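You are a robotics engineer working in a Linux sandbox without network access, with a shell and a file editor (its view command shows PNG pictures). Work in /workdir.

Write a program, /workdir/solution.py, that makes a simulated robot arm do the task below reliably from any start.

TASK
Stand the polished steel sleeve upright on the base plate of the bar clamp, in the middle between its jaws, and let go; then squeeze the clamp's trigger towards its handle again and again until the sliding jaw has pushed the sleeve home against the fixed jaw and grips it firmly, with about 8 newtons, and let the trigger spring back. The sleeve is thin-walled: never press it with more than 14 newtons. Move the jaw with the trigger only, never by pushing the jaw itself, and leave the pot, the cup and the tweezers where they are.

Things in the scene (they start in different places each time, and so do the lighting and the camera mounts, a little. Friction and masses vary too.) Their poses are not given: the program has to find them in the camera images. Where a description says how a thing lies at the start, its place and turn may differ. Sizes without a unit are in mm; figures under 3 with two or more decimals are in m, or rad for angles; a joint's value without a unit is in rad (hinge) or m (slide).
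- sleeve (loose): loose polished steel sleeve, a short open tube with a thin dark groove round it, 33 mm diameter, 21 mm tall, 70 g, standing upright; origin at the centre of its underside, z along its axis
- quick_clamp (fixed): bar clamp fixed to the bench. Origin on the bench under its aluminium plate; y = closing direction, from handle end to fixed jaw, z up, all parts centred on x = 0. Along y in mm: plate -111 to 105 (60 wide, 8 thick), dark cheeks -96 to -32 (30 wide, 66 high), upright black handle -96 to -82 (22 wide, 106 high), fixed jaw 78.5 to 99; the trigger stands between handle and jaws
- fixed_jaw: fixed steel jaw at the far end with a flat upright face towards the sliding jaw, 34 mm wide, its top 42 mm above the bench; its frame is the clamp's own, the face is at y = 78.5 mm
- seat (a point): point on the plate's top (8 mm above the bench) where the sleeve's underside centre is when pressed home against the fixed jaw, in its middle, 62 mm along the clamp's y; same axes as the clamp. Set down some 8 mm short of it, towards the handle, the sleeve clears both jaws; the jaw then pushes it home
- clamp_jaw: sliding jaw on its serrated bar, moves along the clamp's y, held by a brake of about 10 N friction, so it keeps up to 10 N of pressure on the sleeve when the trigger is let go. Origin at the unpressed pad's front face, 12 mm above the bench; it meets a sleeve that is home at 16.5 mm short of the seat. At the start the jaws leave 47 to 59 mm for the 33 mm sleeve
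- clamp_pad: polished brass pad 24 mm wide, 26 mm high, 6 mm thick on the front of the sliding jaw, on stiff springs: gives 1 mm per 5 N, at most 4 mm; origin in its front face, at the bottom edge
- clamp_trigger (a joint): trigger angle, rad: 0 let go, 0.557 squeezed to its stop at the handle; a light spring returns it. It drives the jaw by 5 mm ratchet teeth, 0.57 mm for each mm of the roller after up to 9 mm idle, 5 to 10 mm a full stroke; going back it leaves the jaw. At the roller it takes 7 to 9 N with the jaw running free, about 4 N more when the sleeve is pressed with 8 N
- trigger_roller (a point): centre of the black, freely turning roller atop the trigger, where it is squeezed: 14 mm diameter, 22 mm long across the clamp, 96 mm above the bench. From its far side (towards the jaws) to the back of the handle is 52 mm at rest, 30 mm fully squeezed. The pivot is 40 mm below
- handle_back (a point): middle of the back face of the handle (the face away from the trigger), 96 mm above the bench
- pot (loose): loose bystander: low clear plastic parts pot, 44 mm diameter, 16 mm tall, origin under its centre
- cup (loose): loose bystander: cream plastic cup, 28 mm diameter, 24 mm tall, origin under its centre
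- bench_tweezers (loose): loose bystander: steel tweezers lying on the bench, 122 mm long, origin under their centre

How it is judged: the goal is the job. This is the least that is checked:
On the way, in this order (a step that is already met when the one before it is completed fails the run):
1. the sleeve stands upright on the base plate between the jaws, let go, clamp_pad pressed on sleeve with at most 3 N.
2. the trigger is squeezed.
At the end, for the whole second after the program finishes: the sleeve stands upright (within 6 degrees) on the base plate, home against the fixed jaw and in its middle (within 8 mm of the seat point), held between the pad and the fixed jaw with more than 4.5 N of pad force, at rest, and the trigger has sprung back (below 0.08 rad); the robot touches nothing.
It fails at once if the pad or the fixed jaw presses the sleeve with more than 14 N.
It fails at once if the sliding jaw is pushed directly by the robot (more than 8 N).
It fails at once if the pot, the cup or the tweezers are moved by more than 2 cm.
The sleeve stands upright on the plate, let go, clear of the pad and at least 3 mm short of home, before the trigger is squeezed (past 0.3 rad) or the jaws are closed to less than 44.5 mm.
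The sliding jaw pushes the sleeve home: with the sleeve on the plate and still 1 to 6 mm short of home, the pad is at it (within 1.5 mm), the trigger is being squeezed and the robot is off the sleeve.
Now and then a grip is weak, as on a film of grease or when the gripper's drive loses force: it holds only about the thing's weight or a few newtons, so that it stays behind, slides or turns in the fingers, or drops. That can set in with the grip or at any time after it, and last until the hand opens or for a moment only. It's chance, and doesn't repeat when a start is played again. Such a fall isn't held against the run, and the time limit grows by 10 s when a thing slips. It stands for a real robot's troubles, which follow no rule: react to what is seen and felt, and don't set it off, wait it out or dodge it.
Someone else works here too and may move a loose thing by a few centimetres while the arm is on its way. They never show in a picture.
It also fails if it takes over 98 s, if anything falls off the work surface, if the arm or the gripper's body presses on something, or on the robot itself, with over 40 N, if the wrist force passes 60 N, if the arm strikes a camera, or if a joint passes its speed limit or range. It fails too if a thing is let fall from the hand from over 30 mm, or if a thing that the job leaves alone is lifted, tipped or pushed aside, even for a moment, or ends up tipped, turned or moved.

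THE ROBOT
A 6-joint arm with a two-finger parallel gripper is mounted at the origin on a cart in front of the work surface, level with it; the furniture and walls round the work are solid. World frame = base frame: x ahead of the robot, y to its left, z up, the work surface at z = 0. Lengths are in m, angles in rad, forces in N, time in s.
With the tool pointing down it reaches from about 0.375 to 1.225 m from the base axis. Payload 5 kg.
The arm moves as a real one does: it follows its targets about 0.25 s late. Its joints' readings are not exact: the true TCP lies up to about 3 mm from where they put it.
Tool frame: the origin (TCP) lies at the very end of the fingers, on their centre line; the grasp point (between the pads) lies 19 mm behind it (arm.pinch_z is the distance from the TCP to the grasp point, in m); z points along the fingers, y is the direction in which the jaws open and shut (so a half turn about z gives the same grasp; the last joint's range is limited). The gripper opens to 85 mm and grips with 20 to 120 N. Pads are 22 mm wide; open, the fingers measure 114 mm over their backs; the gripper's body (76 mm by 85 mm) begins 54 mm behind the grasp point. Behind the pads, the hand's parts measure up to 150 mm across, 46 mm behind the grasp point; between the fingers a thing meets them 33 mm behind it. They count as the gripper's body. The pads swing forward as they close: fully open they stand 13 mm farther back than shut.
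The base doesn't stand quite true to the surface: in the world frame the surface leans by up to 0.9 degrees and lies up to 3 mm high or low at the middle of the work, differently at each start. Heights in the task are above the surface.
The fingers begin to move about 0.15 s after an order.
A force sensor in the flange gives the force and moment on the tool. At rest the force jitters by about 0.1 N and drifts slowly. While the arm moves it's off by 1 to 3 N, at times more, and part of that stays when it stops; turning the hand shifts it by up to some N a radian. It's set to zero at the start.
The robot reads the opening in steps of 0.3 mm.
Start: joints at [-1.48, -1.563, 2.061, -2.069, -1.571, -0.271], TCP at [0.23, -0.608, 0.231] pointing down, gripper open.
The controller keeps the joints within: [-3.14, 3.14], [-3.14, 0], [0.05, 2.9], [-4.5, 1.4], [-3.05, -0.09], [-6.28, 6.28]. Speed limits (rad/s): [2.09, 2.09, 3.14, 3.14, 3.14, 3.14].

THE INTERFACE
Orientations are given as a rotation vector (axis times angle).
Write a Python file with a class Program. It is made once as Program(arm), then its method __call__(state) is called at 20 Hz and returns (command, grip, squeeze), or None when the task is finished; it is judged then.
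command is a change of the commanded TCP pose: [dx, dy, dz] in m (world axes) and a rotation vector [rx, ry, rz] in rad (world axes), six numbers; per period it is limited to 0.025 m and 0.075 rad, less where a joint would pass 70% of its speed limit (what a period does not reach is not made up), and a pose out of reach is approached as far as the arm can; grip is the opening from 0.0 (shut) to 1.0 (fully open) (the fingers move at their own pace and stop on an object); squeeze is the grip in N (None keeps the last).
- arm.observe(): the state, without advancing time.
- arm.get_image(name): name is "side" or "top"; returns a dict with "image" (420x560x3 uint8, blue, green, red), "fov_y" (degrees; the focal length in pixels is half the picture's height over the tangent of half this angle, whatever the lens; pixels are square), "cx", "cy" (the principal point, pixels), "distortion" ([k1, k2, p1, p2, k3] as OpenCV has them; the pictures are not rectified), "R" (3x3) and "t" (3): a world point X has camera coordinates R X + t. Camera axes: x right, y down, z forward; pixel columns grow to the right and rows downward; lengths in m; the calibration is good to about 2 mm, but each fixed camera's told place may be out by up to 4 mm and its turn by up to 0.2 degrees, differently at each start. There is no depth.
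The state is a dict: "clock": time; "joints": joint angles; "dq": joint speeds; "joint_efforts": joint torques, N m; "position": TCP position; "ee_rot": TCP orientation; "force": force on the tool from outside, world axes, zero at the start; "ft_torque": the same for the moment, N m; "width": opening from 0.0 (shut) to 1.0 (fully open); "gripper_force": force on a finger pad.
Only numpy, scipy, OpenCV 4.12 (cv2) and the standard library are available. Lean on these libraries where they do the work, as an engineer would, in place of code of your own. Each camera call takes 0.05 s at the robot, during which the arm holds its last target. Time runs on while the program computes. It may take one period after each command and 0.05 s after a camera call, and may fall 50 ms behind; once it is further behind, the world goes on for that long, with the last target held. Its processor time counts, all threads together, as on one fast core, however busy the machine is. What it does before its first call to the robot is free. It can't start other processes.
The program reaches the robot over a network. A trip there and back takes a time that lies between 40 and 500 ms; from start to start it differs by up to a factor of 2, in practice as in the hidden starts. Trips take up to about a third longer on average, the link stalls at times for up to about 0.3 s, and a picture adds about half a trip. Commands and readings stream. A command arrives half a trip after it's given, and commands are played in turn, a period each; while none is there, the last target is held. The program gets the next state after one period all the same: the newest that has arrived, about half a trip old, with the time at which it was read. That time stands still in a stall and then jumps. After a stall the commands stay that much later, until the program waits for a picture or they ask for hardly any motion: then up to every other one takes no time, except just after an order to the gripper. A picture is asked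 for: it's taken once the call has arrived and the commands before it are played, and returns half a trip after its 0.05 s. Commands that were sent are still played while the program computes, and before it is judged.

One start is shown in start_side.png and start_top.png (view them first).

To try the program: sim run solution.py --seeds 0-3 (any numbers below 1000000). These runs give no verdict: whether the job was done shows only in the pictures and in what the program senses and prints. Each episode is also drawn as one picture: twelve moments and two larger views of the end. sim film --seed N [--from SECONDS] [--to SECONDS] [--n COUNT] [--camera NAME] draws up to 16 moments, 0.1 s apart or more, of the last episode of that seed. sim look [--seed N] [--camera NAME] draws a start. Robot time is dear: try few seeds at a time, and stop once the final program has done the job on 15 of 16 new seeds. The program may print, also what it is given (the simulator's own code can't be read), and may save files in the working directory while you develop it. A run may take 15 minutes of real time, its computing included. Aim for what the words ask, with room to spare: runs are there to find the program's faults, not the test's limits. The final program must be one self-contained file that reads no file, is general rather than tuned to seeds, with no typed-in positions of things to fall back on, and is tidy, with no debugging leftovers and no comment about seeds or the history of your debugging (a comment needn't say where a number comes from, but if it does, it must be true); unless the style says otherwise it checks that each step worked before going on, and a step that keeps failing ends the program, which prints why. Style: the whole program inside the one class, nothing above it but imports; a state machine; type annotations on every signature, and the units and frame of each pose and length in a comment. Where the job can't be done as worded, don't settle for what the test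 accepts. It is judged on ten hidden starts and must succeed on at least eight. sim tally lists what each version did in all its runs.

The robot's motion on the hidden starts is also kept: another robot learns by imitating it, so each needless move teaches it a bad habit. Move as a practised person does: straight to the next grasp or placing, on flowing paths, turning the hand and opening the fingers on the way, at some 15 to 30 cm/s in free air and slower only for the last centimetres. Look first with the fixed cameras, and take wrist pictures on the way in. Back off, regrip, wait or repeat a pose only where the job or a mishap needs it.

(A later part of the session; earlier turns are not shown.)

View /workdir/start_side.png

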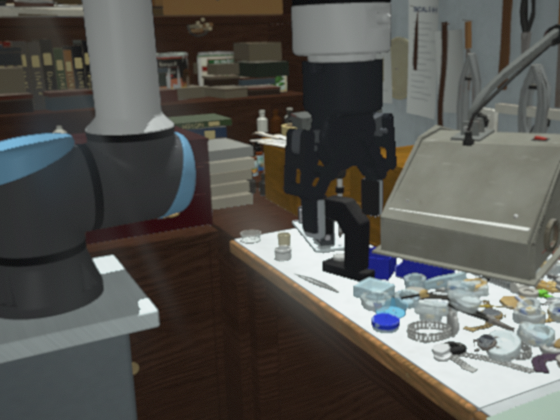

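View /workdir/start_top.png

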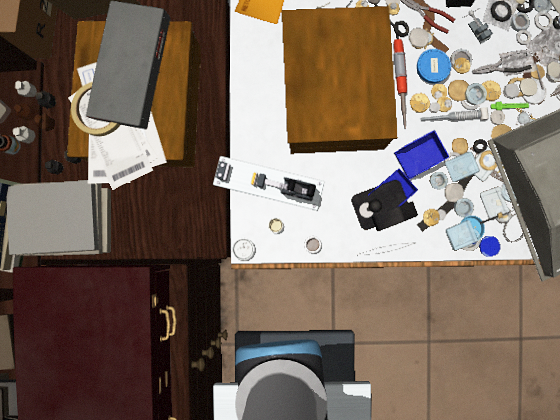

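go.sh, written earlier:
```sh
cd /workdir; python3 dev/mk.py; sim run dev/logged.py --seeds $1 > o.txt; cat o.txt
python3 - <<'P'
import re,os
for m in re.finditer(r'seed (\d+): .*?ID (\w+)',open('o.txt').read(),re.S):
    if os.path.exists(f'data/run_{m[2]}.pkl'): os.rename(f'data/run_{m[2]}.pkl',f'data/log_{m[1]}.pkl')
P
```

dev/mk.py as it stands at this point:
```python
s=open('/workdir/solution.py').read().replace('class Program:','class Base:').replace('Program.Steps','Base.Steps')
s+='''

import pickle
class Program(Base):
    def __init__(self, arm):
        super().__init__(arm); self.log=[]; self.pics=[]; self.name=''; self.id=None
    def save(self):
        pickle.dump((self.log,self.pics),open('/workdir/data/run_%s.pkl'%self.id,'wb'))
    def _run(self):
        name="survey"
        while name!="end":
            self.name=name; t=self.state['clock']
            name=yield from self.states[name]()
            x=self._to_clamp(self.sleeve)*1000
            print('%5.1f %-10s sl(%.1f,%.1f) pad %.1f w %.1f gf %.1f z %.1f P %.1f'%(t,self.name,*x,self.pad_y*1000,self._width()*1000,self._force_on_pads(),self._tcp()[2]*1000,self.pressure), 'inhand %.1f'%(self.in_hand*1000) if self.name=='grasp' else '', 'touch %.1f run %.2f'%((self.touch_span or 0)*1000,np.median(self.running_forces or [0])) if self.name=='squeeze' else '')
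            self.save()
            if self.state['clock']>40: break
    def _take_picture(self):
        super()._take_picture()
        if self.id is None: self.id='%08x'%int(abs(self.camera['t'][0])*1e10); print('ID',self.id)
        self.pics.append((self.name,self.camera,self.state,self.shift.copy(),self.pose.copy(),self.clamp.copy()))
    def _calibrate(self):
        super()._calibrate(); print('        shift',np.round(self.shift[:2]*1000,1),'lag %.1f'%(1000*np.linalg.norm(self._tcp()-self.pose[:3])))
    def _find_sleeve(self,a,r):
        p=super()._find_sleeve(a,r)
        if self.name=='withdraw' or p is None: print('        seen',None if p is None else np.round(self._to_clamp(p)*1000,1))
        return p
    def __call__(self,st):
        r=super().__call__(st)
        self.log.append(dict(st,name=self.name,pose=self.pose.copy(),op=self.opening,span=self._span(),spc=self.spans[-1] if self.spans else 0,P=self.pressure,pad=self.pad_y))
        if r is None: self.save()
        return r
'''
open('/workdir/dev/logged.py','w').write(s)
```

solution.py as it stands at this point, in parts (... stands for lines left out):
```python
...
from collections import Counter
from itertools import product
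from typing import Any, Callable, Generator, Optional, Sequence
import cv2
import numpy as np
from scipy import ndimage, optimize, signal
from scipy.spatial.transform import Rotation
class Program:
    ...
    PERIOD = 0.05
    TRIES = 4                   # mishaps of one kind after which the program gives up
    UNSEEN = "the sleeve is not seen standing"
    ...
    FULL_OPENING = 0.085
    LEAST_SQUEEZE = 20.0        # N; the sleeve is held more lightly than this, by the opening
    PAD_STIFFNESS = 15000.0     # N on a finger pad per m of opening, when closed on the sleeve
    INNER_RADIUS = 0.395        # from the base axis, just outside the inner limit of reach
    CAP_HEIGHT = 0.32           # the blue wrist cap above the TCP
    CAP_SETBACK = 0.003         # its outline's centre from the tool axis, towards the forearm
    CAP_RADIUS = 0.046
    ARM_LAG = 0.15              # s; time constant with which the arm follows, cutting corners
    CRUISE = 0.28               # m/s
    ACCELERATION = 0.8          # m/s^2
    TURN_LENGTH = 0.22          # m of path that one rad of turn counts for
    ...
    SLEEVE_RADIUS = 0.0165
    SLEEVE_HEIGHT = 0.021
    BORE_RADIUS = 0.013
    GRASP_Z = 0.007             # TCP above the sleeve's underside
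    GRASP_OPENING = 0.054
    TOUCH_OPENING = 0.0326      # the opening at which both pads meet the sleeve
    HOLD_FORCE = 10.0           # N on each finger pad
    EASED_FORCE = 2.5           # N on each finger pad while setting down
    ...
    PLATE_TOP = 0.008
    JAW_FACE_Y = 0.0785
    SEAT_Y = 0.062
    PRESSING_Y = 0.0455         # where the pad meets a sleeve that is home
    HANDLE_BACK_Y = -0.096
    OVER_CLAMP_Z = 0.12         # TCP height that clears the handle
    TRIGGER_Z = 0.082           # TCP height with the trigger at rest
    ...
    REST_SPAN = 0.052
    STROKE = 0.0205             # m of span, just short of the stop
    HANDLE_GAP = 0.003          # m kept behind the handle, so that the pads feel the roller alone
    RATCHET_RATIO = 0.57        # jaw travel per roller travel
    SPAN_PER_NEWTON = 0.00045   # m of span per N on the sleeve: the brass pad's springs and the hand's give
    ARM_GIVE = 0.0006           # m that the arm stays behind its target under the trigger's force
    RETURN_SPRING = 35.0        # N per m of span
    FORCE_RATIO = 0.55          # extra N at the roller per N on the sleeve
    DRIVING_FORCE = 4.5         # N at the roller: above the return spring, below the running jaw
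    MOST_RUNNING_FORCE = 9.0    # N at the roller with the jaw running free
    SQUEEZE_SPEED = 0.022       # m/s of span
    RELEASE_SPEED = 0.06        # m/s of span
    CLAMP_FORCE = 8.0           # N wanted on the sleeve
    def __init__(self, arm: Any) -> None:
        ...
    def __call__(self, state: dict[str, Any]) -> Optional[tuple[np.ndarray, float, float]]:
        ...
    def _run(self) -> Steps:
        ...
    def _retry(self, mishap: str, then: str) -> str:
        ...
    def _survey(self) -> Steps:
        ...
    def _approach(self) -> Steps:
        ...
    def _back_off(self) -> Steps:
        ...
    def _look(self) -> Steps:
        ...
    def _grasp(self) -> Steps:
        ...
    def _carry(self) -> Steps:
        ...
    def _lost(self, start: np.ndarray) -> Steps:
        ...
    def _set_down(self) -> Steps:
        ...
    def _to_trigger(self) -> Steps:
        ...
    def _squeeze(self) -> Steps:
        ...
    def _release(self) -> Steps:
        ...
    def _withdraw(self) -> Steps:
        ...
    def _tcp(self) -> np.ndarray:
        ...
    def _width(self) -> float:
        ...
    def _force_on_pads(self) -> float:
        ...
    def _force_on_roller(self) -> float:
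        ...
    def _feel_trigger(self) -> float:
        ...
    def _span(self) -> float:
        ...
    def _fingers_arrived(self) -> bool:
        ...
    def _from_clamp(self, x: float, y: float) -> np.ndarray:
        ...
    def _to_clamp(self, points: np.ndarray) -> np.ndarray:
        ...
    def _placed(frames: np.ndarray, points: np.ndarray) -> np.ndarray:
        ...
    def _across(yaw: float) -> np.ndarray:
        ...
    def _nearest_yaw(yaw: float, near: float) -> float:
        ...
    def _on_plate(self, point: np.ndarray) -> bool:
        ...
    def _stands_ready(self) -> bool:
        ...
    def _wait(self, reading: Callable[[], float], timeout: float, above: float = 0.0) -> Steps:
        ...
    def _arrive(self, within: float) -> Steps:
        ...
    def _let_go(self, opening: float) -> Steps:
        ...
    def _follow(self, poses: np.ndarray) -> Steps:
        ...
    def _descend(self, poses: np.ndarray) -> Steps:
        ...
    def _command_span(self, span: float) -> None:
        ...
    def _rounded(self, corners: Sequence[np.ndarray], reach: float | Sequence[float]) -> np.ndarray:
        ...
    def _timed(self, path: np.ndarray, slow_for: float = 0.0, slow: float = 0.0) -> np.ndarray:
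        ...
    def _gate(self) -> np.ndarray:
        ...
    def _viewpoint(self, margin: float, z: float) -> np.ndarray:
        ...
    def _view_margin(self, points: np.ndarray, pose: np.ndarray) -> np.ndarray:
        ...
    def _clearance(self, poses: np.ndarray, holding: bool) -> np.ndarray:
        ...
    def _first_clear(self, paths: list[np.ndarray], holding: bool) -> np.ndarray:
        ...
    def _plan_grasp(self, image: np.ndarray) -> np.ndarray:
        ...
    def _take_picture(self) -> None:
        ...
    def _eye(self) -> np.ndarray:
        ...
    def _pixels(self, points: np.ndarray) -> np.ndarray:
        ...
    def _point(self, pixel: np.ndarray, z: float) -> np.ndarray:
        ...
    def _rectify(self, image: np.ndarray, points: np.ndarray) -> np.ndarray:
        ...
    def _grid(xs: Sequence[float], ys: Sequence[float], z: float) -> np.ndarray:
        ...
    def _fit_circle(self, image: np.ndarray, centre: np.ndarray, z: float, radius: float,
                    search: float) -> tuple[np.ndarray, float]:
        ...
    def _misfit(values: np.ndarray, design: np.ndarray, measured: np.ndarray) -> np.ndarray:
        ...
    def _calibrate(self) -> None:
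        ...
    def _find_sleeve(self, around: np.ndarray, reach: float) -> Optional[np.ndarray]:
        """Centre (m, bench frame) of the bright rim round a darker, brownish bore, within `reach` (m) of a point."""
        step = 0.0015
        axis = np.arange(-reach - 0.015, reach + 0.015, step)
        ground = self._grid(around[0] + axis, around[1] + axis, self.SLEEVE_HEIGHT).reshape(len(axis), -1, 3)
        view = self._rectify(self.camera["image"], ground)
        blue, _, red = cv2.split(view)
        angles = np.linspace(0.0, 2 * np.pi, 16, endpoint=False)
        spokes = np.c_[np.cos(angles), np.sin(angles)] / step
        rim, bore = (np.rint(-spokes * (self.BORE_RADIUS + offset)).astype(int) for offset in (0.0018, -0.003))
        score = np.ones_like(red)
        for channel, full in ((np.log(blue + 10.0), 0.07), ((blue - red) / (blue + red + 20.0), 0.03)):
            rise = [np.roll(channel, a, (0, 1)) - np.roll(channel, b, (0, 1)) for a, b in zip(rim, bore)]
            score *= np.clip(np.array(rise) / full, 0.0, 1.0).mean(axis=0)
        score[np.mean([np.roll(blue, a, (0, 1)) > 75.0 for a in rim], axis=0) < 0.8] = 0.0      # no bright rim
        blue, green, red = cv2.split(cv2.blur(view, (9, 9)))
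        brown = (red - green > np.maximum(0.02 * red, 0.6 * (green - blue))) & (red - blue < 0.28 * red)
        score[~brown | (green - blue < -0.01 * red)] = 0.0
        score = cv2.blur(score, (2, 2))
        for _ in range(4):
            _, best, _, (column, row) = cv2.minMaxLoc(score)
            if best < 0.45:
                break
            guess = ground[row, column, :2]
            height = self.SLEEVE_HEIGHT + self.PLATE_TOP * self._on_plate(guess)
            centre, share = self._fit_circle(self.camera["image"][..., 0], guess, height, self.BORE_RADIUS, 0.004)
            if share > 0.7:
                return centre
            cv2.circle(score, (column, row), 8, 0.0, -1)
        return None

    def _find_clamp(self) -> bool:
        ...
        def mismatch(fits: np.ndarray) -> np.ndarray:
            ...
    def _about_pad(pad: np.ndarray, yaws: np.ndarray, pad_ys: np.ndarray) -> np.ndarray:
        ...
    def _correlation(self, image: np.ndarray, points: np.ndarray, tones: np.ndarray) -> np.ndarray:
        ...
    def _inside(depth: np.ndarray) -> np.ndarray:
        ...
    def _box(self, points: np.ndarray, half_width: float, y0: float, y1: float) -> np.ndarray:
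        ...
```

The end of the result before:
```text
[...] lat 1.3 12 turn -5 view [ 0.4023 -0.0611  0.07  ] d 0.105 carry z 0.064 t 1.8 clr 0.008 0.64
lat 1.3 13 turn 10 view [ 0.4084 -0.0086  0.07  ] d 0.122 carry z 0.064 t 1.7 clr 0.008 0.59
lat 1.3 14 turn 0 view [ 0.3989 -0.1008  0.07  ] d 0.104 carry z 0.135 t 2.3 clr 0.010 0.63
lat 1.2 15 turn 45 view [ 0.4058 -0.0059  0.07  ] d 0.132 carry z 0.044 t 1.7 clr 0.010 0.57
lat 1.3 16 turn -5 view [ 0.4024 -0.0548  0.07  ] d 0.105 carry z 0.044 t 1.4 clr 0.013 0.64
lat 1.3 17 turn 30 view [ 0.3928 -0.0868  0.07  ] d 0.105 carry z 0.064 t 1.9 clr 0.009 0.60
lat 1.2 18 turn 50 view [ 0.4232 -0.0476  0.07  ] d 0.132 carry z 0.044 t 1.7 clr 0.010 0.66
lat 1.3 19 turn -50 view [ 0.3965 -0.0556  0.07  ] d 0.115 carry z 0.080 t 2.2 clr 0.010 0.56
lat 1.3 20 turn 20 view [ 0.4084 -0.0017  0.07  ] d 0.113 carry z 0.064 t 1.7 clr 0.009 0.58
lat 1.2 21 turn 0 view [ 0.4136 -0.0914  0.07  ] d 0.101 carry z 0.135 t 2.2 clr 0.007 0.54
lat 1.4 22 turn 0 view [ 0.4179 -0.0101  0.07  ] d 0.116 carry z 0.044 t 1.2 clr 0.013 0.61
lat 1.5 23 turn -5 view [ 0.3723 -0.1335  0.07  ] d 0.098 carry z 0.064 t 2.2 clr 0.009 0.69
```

```bash
cd /workdir/dev; sed -i 's/if share > 0.7:/if share > 0.78:/' ../solution.py; sed -i 's/-e printed o.txt/-e printed -e shift -e " approach" o.txt/' go.sh; sed -i "s/if self.state\['clock'\]>40: break/if self.state['clock']>55: break/" mk.py; bash go.sh 4-7;  bash go.sh 20-23
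```

```text
seed 4: ran (20.27 s, 0.2 s of it while the program computed)
  peaks (forces smoothed over 0.04 s; joint_speed as a share of its limit): {'wrist_N': 12.88, 'joint_speed': 0.43}
      0.0 survey     sl(-74.6,-22.3) pad 29.5 w 85.1 gf 0.0 z 231.3 P 0.0  
      2.9 look       sl(-74.6,-22.2) pad 29.5 w 53.9 gf 0.0 z 70.5 P 0.0  
      3.5 grasp      sl(-74.6,-22.2) pad 29.5 w 31.8 gf 10.0 z 7.1 P 0.0 inhand -0.0 
      6.3 carry      sl(-74.6,-22.2) pad 29.5 w 31.8 gf 9.9 z 38.8 P 0.0  
      8.3 set_down   sl(-0.0,54.0) pad 29.5 w 39.5 gf 0.0 z 13.1 P 0.0  
      9.9 to_trigger sl(-0.3,53.3) pad 29.5 w 63.9 gf 0.0 z 82.5 P 0.0  
     12.7 squeeze    sl(-0.3,53.3) pad 38.0 w 34.8 gf 4.3 z 85.6 P 0.0  touch 52.3 run 7.86
     15.1 squeeze    sl(-0.3,53.3) pad 47.9 w 35.4 gf 6.3 z 85.5 P 7.5  touch 52.3 run 7.81
            seen [-0.3 62.1]
    The sleeve is at its seat, pressed with about 7.9 N.
     17.7 withdraw   sl(-0.3,53.3) pad 47.9 w 63.9 gf 0.0 z 125.4 P 7.9  
seed 5: ran (22.19 s, 0.17 s of it while the program computed)
  peaks (forces smoothed over 0.04 s; joint_speed as a share of its limit): {'wrist_N': 12.89, 'joint_speed': 0.42}
      0.0 survey     sl(-84.1,-184.0) pad 19.7 w 85.1 gf 0.0 z 231.4 P 0.0  
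      2.5 look       sl(-84.1,-184.1) pad 19.7 w 53.9 gf 0.0 z 70.2 P 0.0  
      3.1 grasp      sl(-84.1,-184.1) pad 19.7 w 31.8 gf 8.9 z 7.0 P 0.0 inhand 0.9 
      5.8 carry      sl(-84.1,-184.1) pad 19.7 w 31.8 gf 8.8 z 39.9 P 0.0  
      8.1 set_down   sl(-0.0,49.1) pad 19.7 w 38.3 gf 0.0 z 15.7 P 0.0  
      9.4 to_trigger sl(-0.2,48.3) pad 19.7 w 63.9 gf 0.0 z 82.3 P 0.0  
     12.3 squeeze    sl(-0.2,48.3) pad 27.8 w 34.8 gf 4.2 z 85.7 P 0.0  touch 51.8 run 7.69
     14.7 squeeze    sl(-0.2,48.3) pad 38.0 w 35.1 gf 4.2 z 85.5 P 0.0  touch 51.8 run 7.66
     16.9 squeeze    sl(-0.2,48.3) pad 48.3 w 35.4 gf 6.2 z 85.6 P 7.3  touch 51.8 run 7.67
            seen [-0.4 62. ]
    The sleeve is at its seat, pressed with about 8.3 N.
     19.6 withdraw   sl(-0.2,48.3) pad 48.6 w 63.9 gf 0.0 z 125.2 P 8.3  
seed 6: ran (19.62 s, 0.18 s of it while the program computed)
  peaks (forces smoothed over 0.04 s; joint_speed as a share of its limit): {'wrist_N': 13.11, 'joint_speed': 0.42}
      0.0 survey     sl(-108.6,0.4) pad 26.9 w 85.1 gf 0.0 z 231.3 P 0.0  
      3.0 look       sl(-108.5,0.4) pad 26.9 w 53.9 gf 0.0 z 70.3 P 0.0  
      3.7 grasp      sl(-108.5,0.4) pad 26.9 w 32.1 gf 8.8 z 7.1 P 0.0 inhand 1.4 
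      6.1 carry      sl(-108.5,0.4) pad 26.9 w 32.1 gf 8.6 z 36.6 P 0.0  
      7.4 set_down   sl(-0.0,52.7) pad 26.9 w 37.1 gf 0.0 z 12.9 P 0.0  
      9.0 to_trigger sl(1.0,52.9) pad 26.9 w 63.9 gf 0.0 z 82.3 P 0.0  
     11.9 squeeze    sl(1.0,52.9) pad 37.2 w 34.8 gf 4.2 z 85.6 P 0.0  touch 51.9 run 7.74
     14.4 squeeze    sl(1.0,52.9) pad 47.4 w 35.1 gf 6.4 z 85.5 P 8.0  touch 51.9 run 7.73
            seen [ 0.8 61.8]
    The sleeve is at its seat, pressed with about 8.5 N.
     16.9 withdraw   sl(1.0,52.9) pad 47.6 w 63.9 gf 0.0 z 125.0 P 8.5  
seed 7: stopped at 7.67 s: the arm or the gripper's body pressed on something with over 40 N (gripper body on corner_stuff_c1) (7.67 s, 0.2 s of it while the program computed)
  peaks (forces smoothed over 0.04 s; joint_speed as a share of its limit): {'wrist_N': 51.46, 'joint_speed': 0.32}
      0.0 survey     sl(67.4,-141.7) pad 28.3 w 85.1 gf 0.0 z 231.4 P 0.0  
      3.0 look       sl(67.3,-141.7) pad 28.3 w 53.9 gf 0.0 z 70.4 P 0.0  
      3.5 grasp      sl(67.3,-141.7) pad 28.3 w 31.8 gf 10.1 z 7.1 P 0.0 inhand 0.8 
4 run
seed 20: ran (20.12 s, 0.19 s of it while the program computed)
  peaks (forces smoothed over 0.04 s; joint_speed as a share of its limit): {'wrist_N': 12.97, 'joint_speed': 0.42}; upsets: ['sleeve was moved 26 mm at 2.6 s']
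      0.0 survey     sl(-112.9,88.8) pad 27.1 w 85.1 gf 0.0 z 231.4 P 0.0  
      3.0 look       sl(-134.6,104.5) pad 27.1 w 53.9 gf 0.0 z 70.3 P 0.0  
      3.6 grasp      sl(-134.6,104.5) pad 27.1 w 31.8 gf 9.4 z 7.1 P 0.0 inhand 0.0 
      6.6 carry      sl(-134.6,104.5) pad 27.1 w 31.8 gf 9.3 z 39.5 P 0.0  
      8.3 set_down   sl(-0.0,52.8) pad 27.1 w 37.1 gf 0.0 z 15.0 P 0.0  
      9.6 to_trigger sl(-0.1,53.3) pad 27.1 w 63.9 gf 0.0 z 82.5 P 0.0  
     12.5 squeeze    sl(-0.1,53.3) pad 37.3 w 34.8 gf 4.2 z 85.4 P 0.0  touch 51.9 run 7.72
     14.9 squeeze    sl(-0.1,53.3) pad 47.5 w 35.1 gf 6.1 z 85.3 P 7.0  touch 51.9 run 7.71
            seen [-0.5 61.1]
    The sleeve is at its seat, pressed with about 8.2 N.
     17.5 withdraw   sl(-0.1,53.3) pad 47.7 w 63.9 gf 0.0 z 125.4 P 8.2  
seed 21: ran (20.89 s, 0.18 s of it while the program computed)
  peaks (forces smoothed over 0.04 s; joint_speed as a share of its limit): {'wrist_N': 13.17, 'joint_speed': 0.44}
      0.0 survey     sl(56.8,-152.6) pad 30.6 w 85.1 gf 0.0 z 231.3 P 0.0  
      2.9 look       sl(56.7,-152.6) pad 30.6 w 53.9 gf 0.0 z 70.5 P 0.0  
      3.5 grasp      sl(56.7,-152.6) pad 30.6 w 31.8 gf 9.6 z 7.0 P 0.0 inhand 1.0 
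      6.2 carry      sl(56.7,-152.6) pad 30.6 w 31.8 gf 9.5 z 43.0 P 0.0  
      8.5 set_down   sl(0.0,54.5) pad 30.6 w 37.1 gf 0.0 z 12.6 P 0.0  
     10.2 to_trigger sl(-0.1,55.0) pad 30.6 w 63.9 gf 0.0 z 82.3 P 0.0  
     13.1 squeeze    sl(-0.1,55.0) pad 38.6 w 34.8 gf 4.2 z 85.9 P 0.0  touch 50.7 run 7.65
     15.6 squeeze    sl(-0.1,55.0) pad 48.8 w 35.4 gf 6.4 z 85.8 P 8.1  touch 50.7 run 7.63
            seen [-0.4 61.9]
    The sleeve is at its seat, pressed with about 8.7 N.
     18.3 withdraw   sl(-0.1,55.0) pad 48.9 w 63.9 gf 0.0 z 125.1 P 8.7  
seed 22: ran (22.4 s, 0.2 s of it while the program computed)
  peaks (forces smoothed over 0.04 s; joint_speed as a share of its limit): {'wrist_N': 12.71, 'joint_speed': 0.42}
      0.0 survey     sl(-96.6,17.8) pad 19.5 w 85.1 gf 0.0 z 231.3 P 0.0  
      3.0 look       sl(-96.6,17.7) pad 19.5 w 53.9 gf 0.0 z 70.2 P 0.0  
      3.7 grasp      sl(-96.6,17.7) pad 19.5 w 31.8 gf 9.2 z 7.1 P 0.0 inhand 1.0 
      6.8 carry      sl(-96.6,17.7) pad 19.5 w 31.8 gf 9.1 z 36.7 P 0.0  
      8.0 set_down   sl(-0.0,49.0) pad 19.5 w 37.1 gf 0.0 z 13.1 P 0.0  
      9.6 to_trigger sl(0.1,48.7) pad 19.5 w 63.9 gf 0.0 z 82.3 P 0.0  
     12.5 squeeze    sl(0.1,48.7) pad 27.5 w 34.8 gf 4.2 z 85.6 P 0.0  touch 51.8 run 7.64
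     14.9 squeeze    sl(0.1,48.7) pad 37.7 w 35.1 gf 4.2 z 85.5 P 0.0  touch 51.8 run 7.63
     17.1 squeeze    sl(0.1,48.7) pad 48.1 w 35.1 gf 6.1 z 85.4 P 6.1  touch 51.8 run 7.64
            seen [-0.5 61.7]
    The sleeve is at its seat, pressed with about 7.8 N.
     19.8 withdraw   sl(0.1,48.7) pad 48.3 w 63.9 gf 0.0 z 125.1 P 7.8  
seed 23: ran (19.88 s, 0.24 s of it while the program computed)
  peaks (forces smoothed over 0.04 s; joint_speed as a share of its limit): {'wrist_N': 12.88, 'joint_speed': 0.42}; upsets: ['sleeve was moved 27 mm at 2.1 s']
      0.0 survey     sl(-108.1,-155.1) pad 27.9 w 85.1 gf 0.0 z 231.4 P 0.0  
      2.7 look       sl(-91.7,-133.6) pad 27.9 w 53.9 gf 0.0 z 70.2 P 0.0  
      3.2 grasp      sl(-91.7,-133.6) pad 27.9 w 31.8 gf 10.0 z 7.0 P 0.0 inhand 1.3 
      5.8 carry      sl(-91.7,-133.6) pad 27.9 w 31.8 gf 10.0 z 51.8 P 0.0  
      7.9 set_down   sl(0.0,53.2) pad 27.9 w 37.1 gf 0.0 z 13.0 P 0.0  
      9.6 to_trigger sl(0.7,53.0) pad 27.9 w 63.9 gf 0.0 z 82.3 P 0.0  
     12.5 squeeze    sl(0.7,53.0) pad 38.1 w 34.8 gf 4.2 z 85.5 P 0.0  touch 52.2 run 7.71
     14.8 squeeze    sl(0.7,53.0) pad 48.0 w 35.1 gf 6.2 z 85.5 P 7.3  touch 52.2 run 7.69
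            seen [ 0.7 62.1]
    The sleeve is at its seat, pressed with about 8.2 N.
     17.3 withdraw   sl(0.7,53.0) pad 48.1 w 63.9 gf 0.0 z 125.4 P 8.2  
4 run
```

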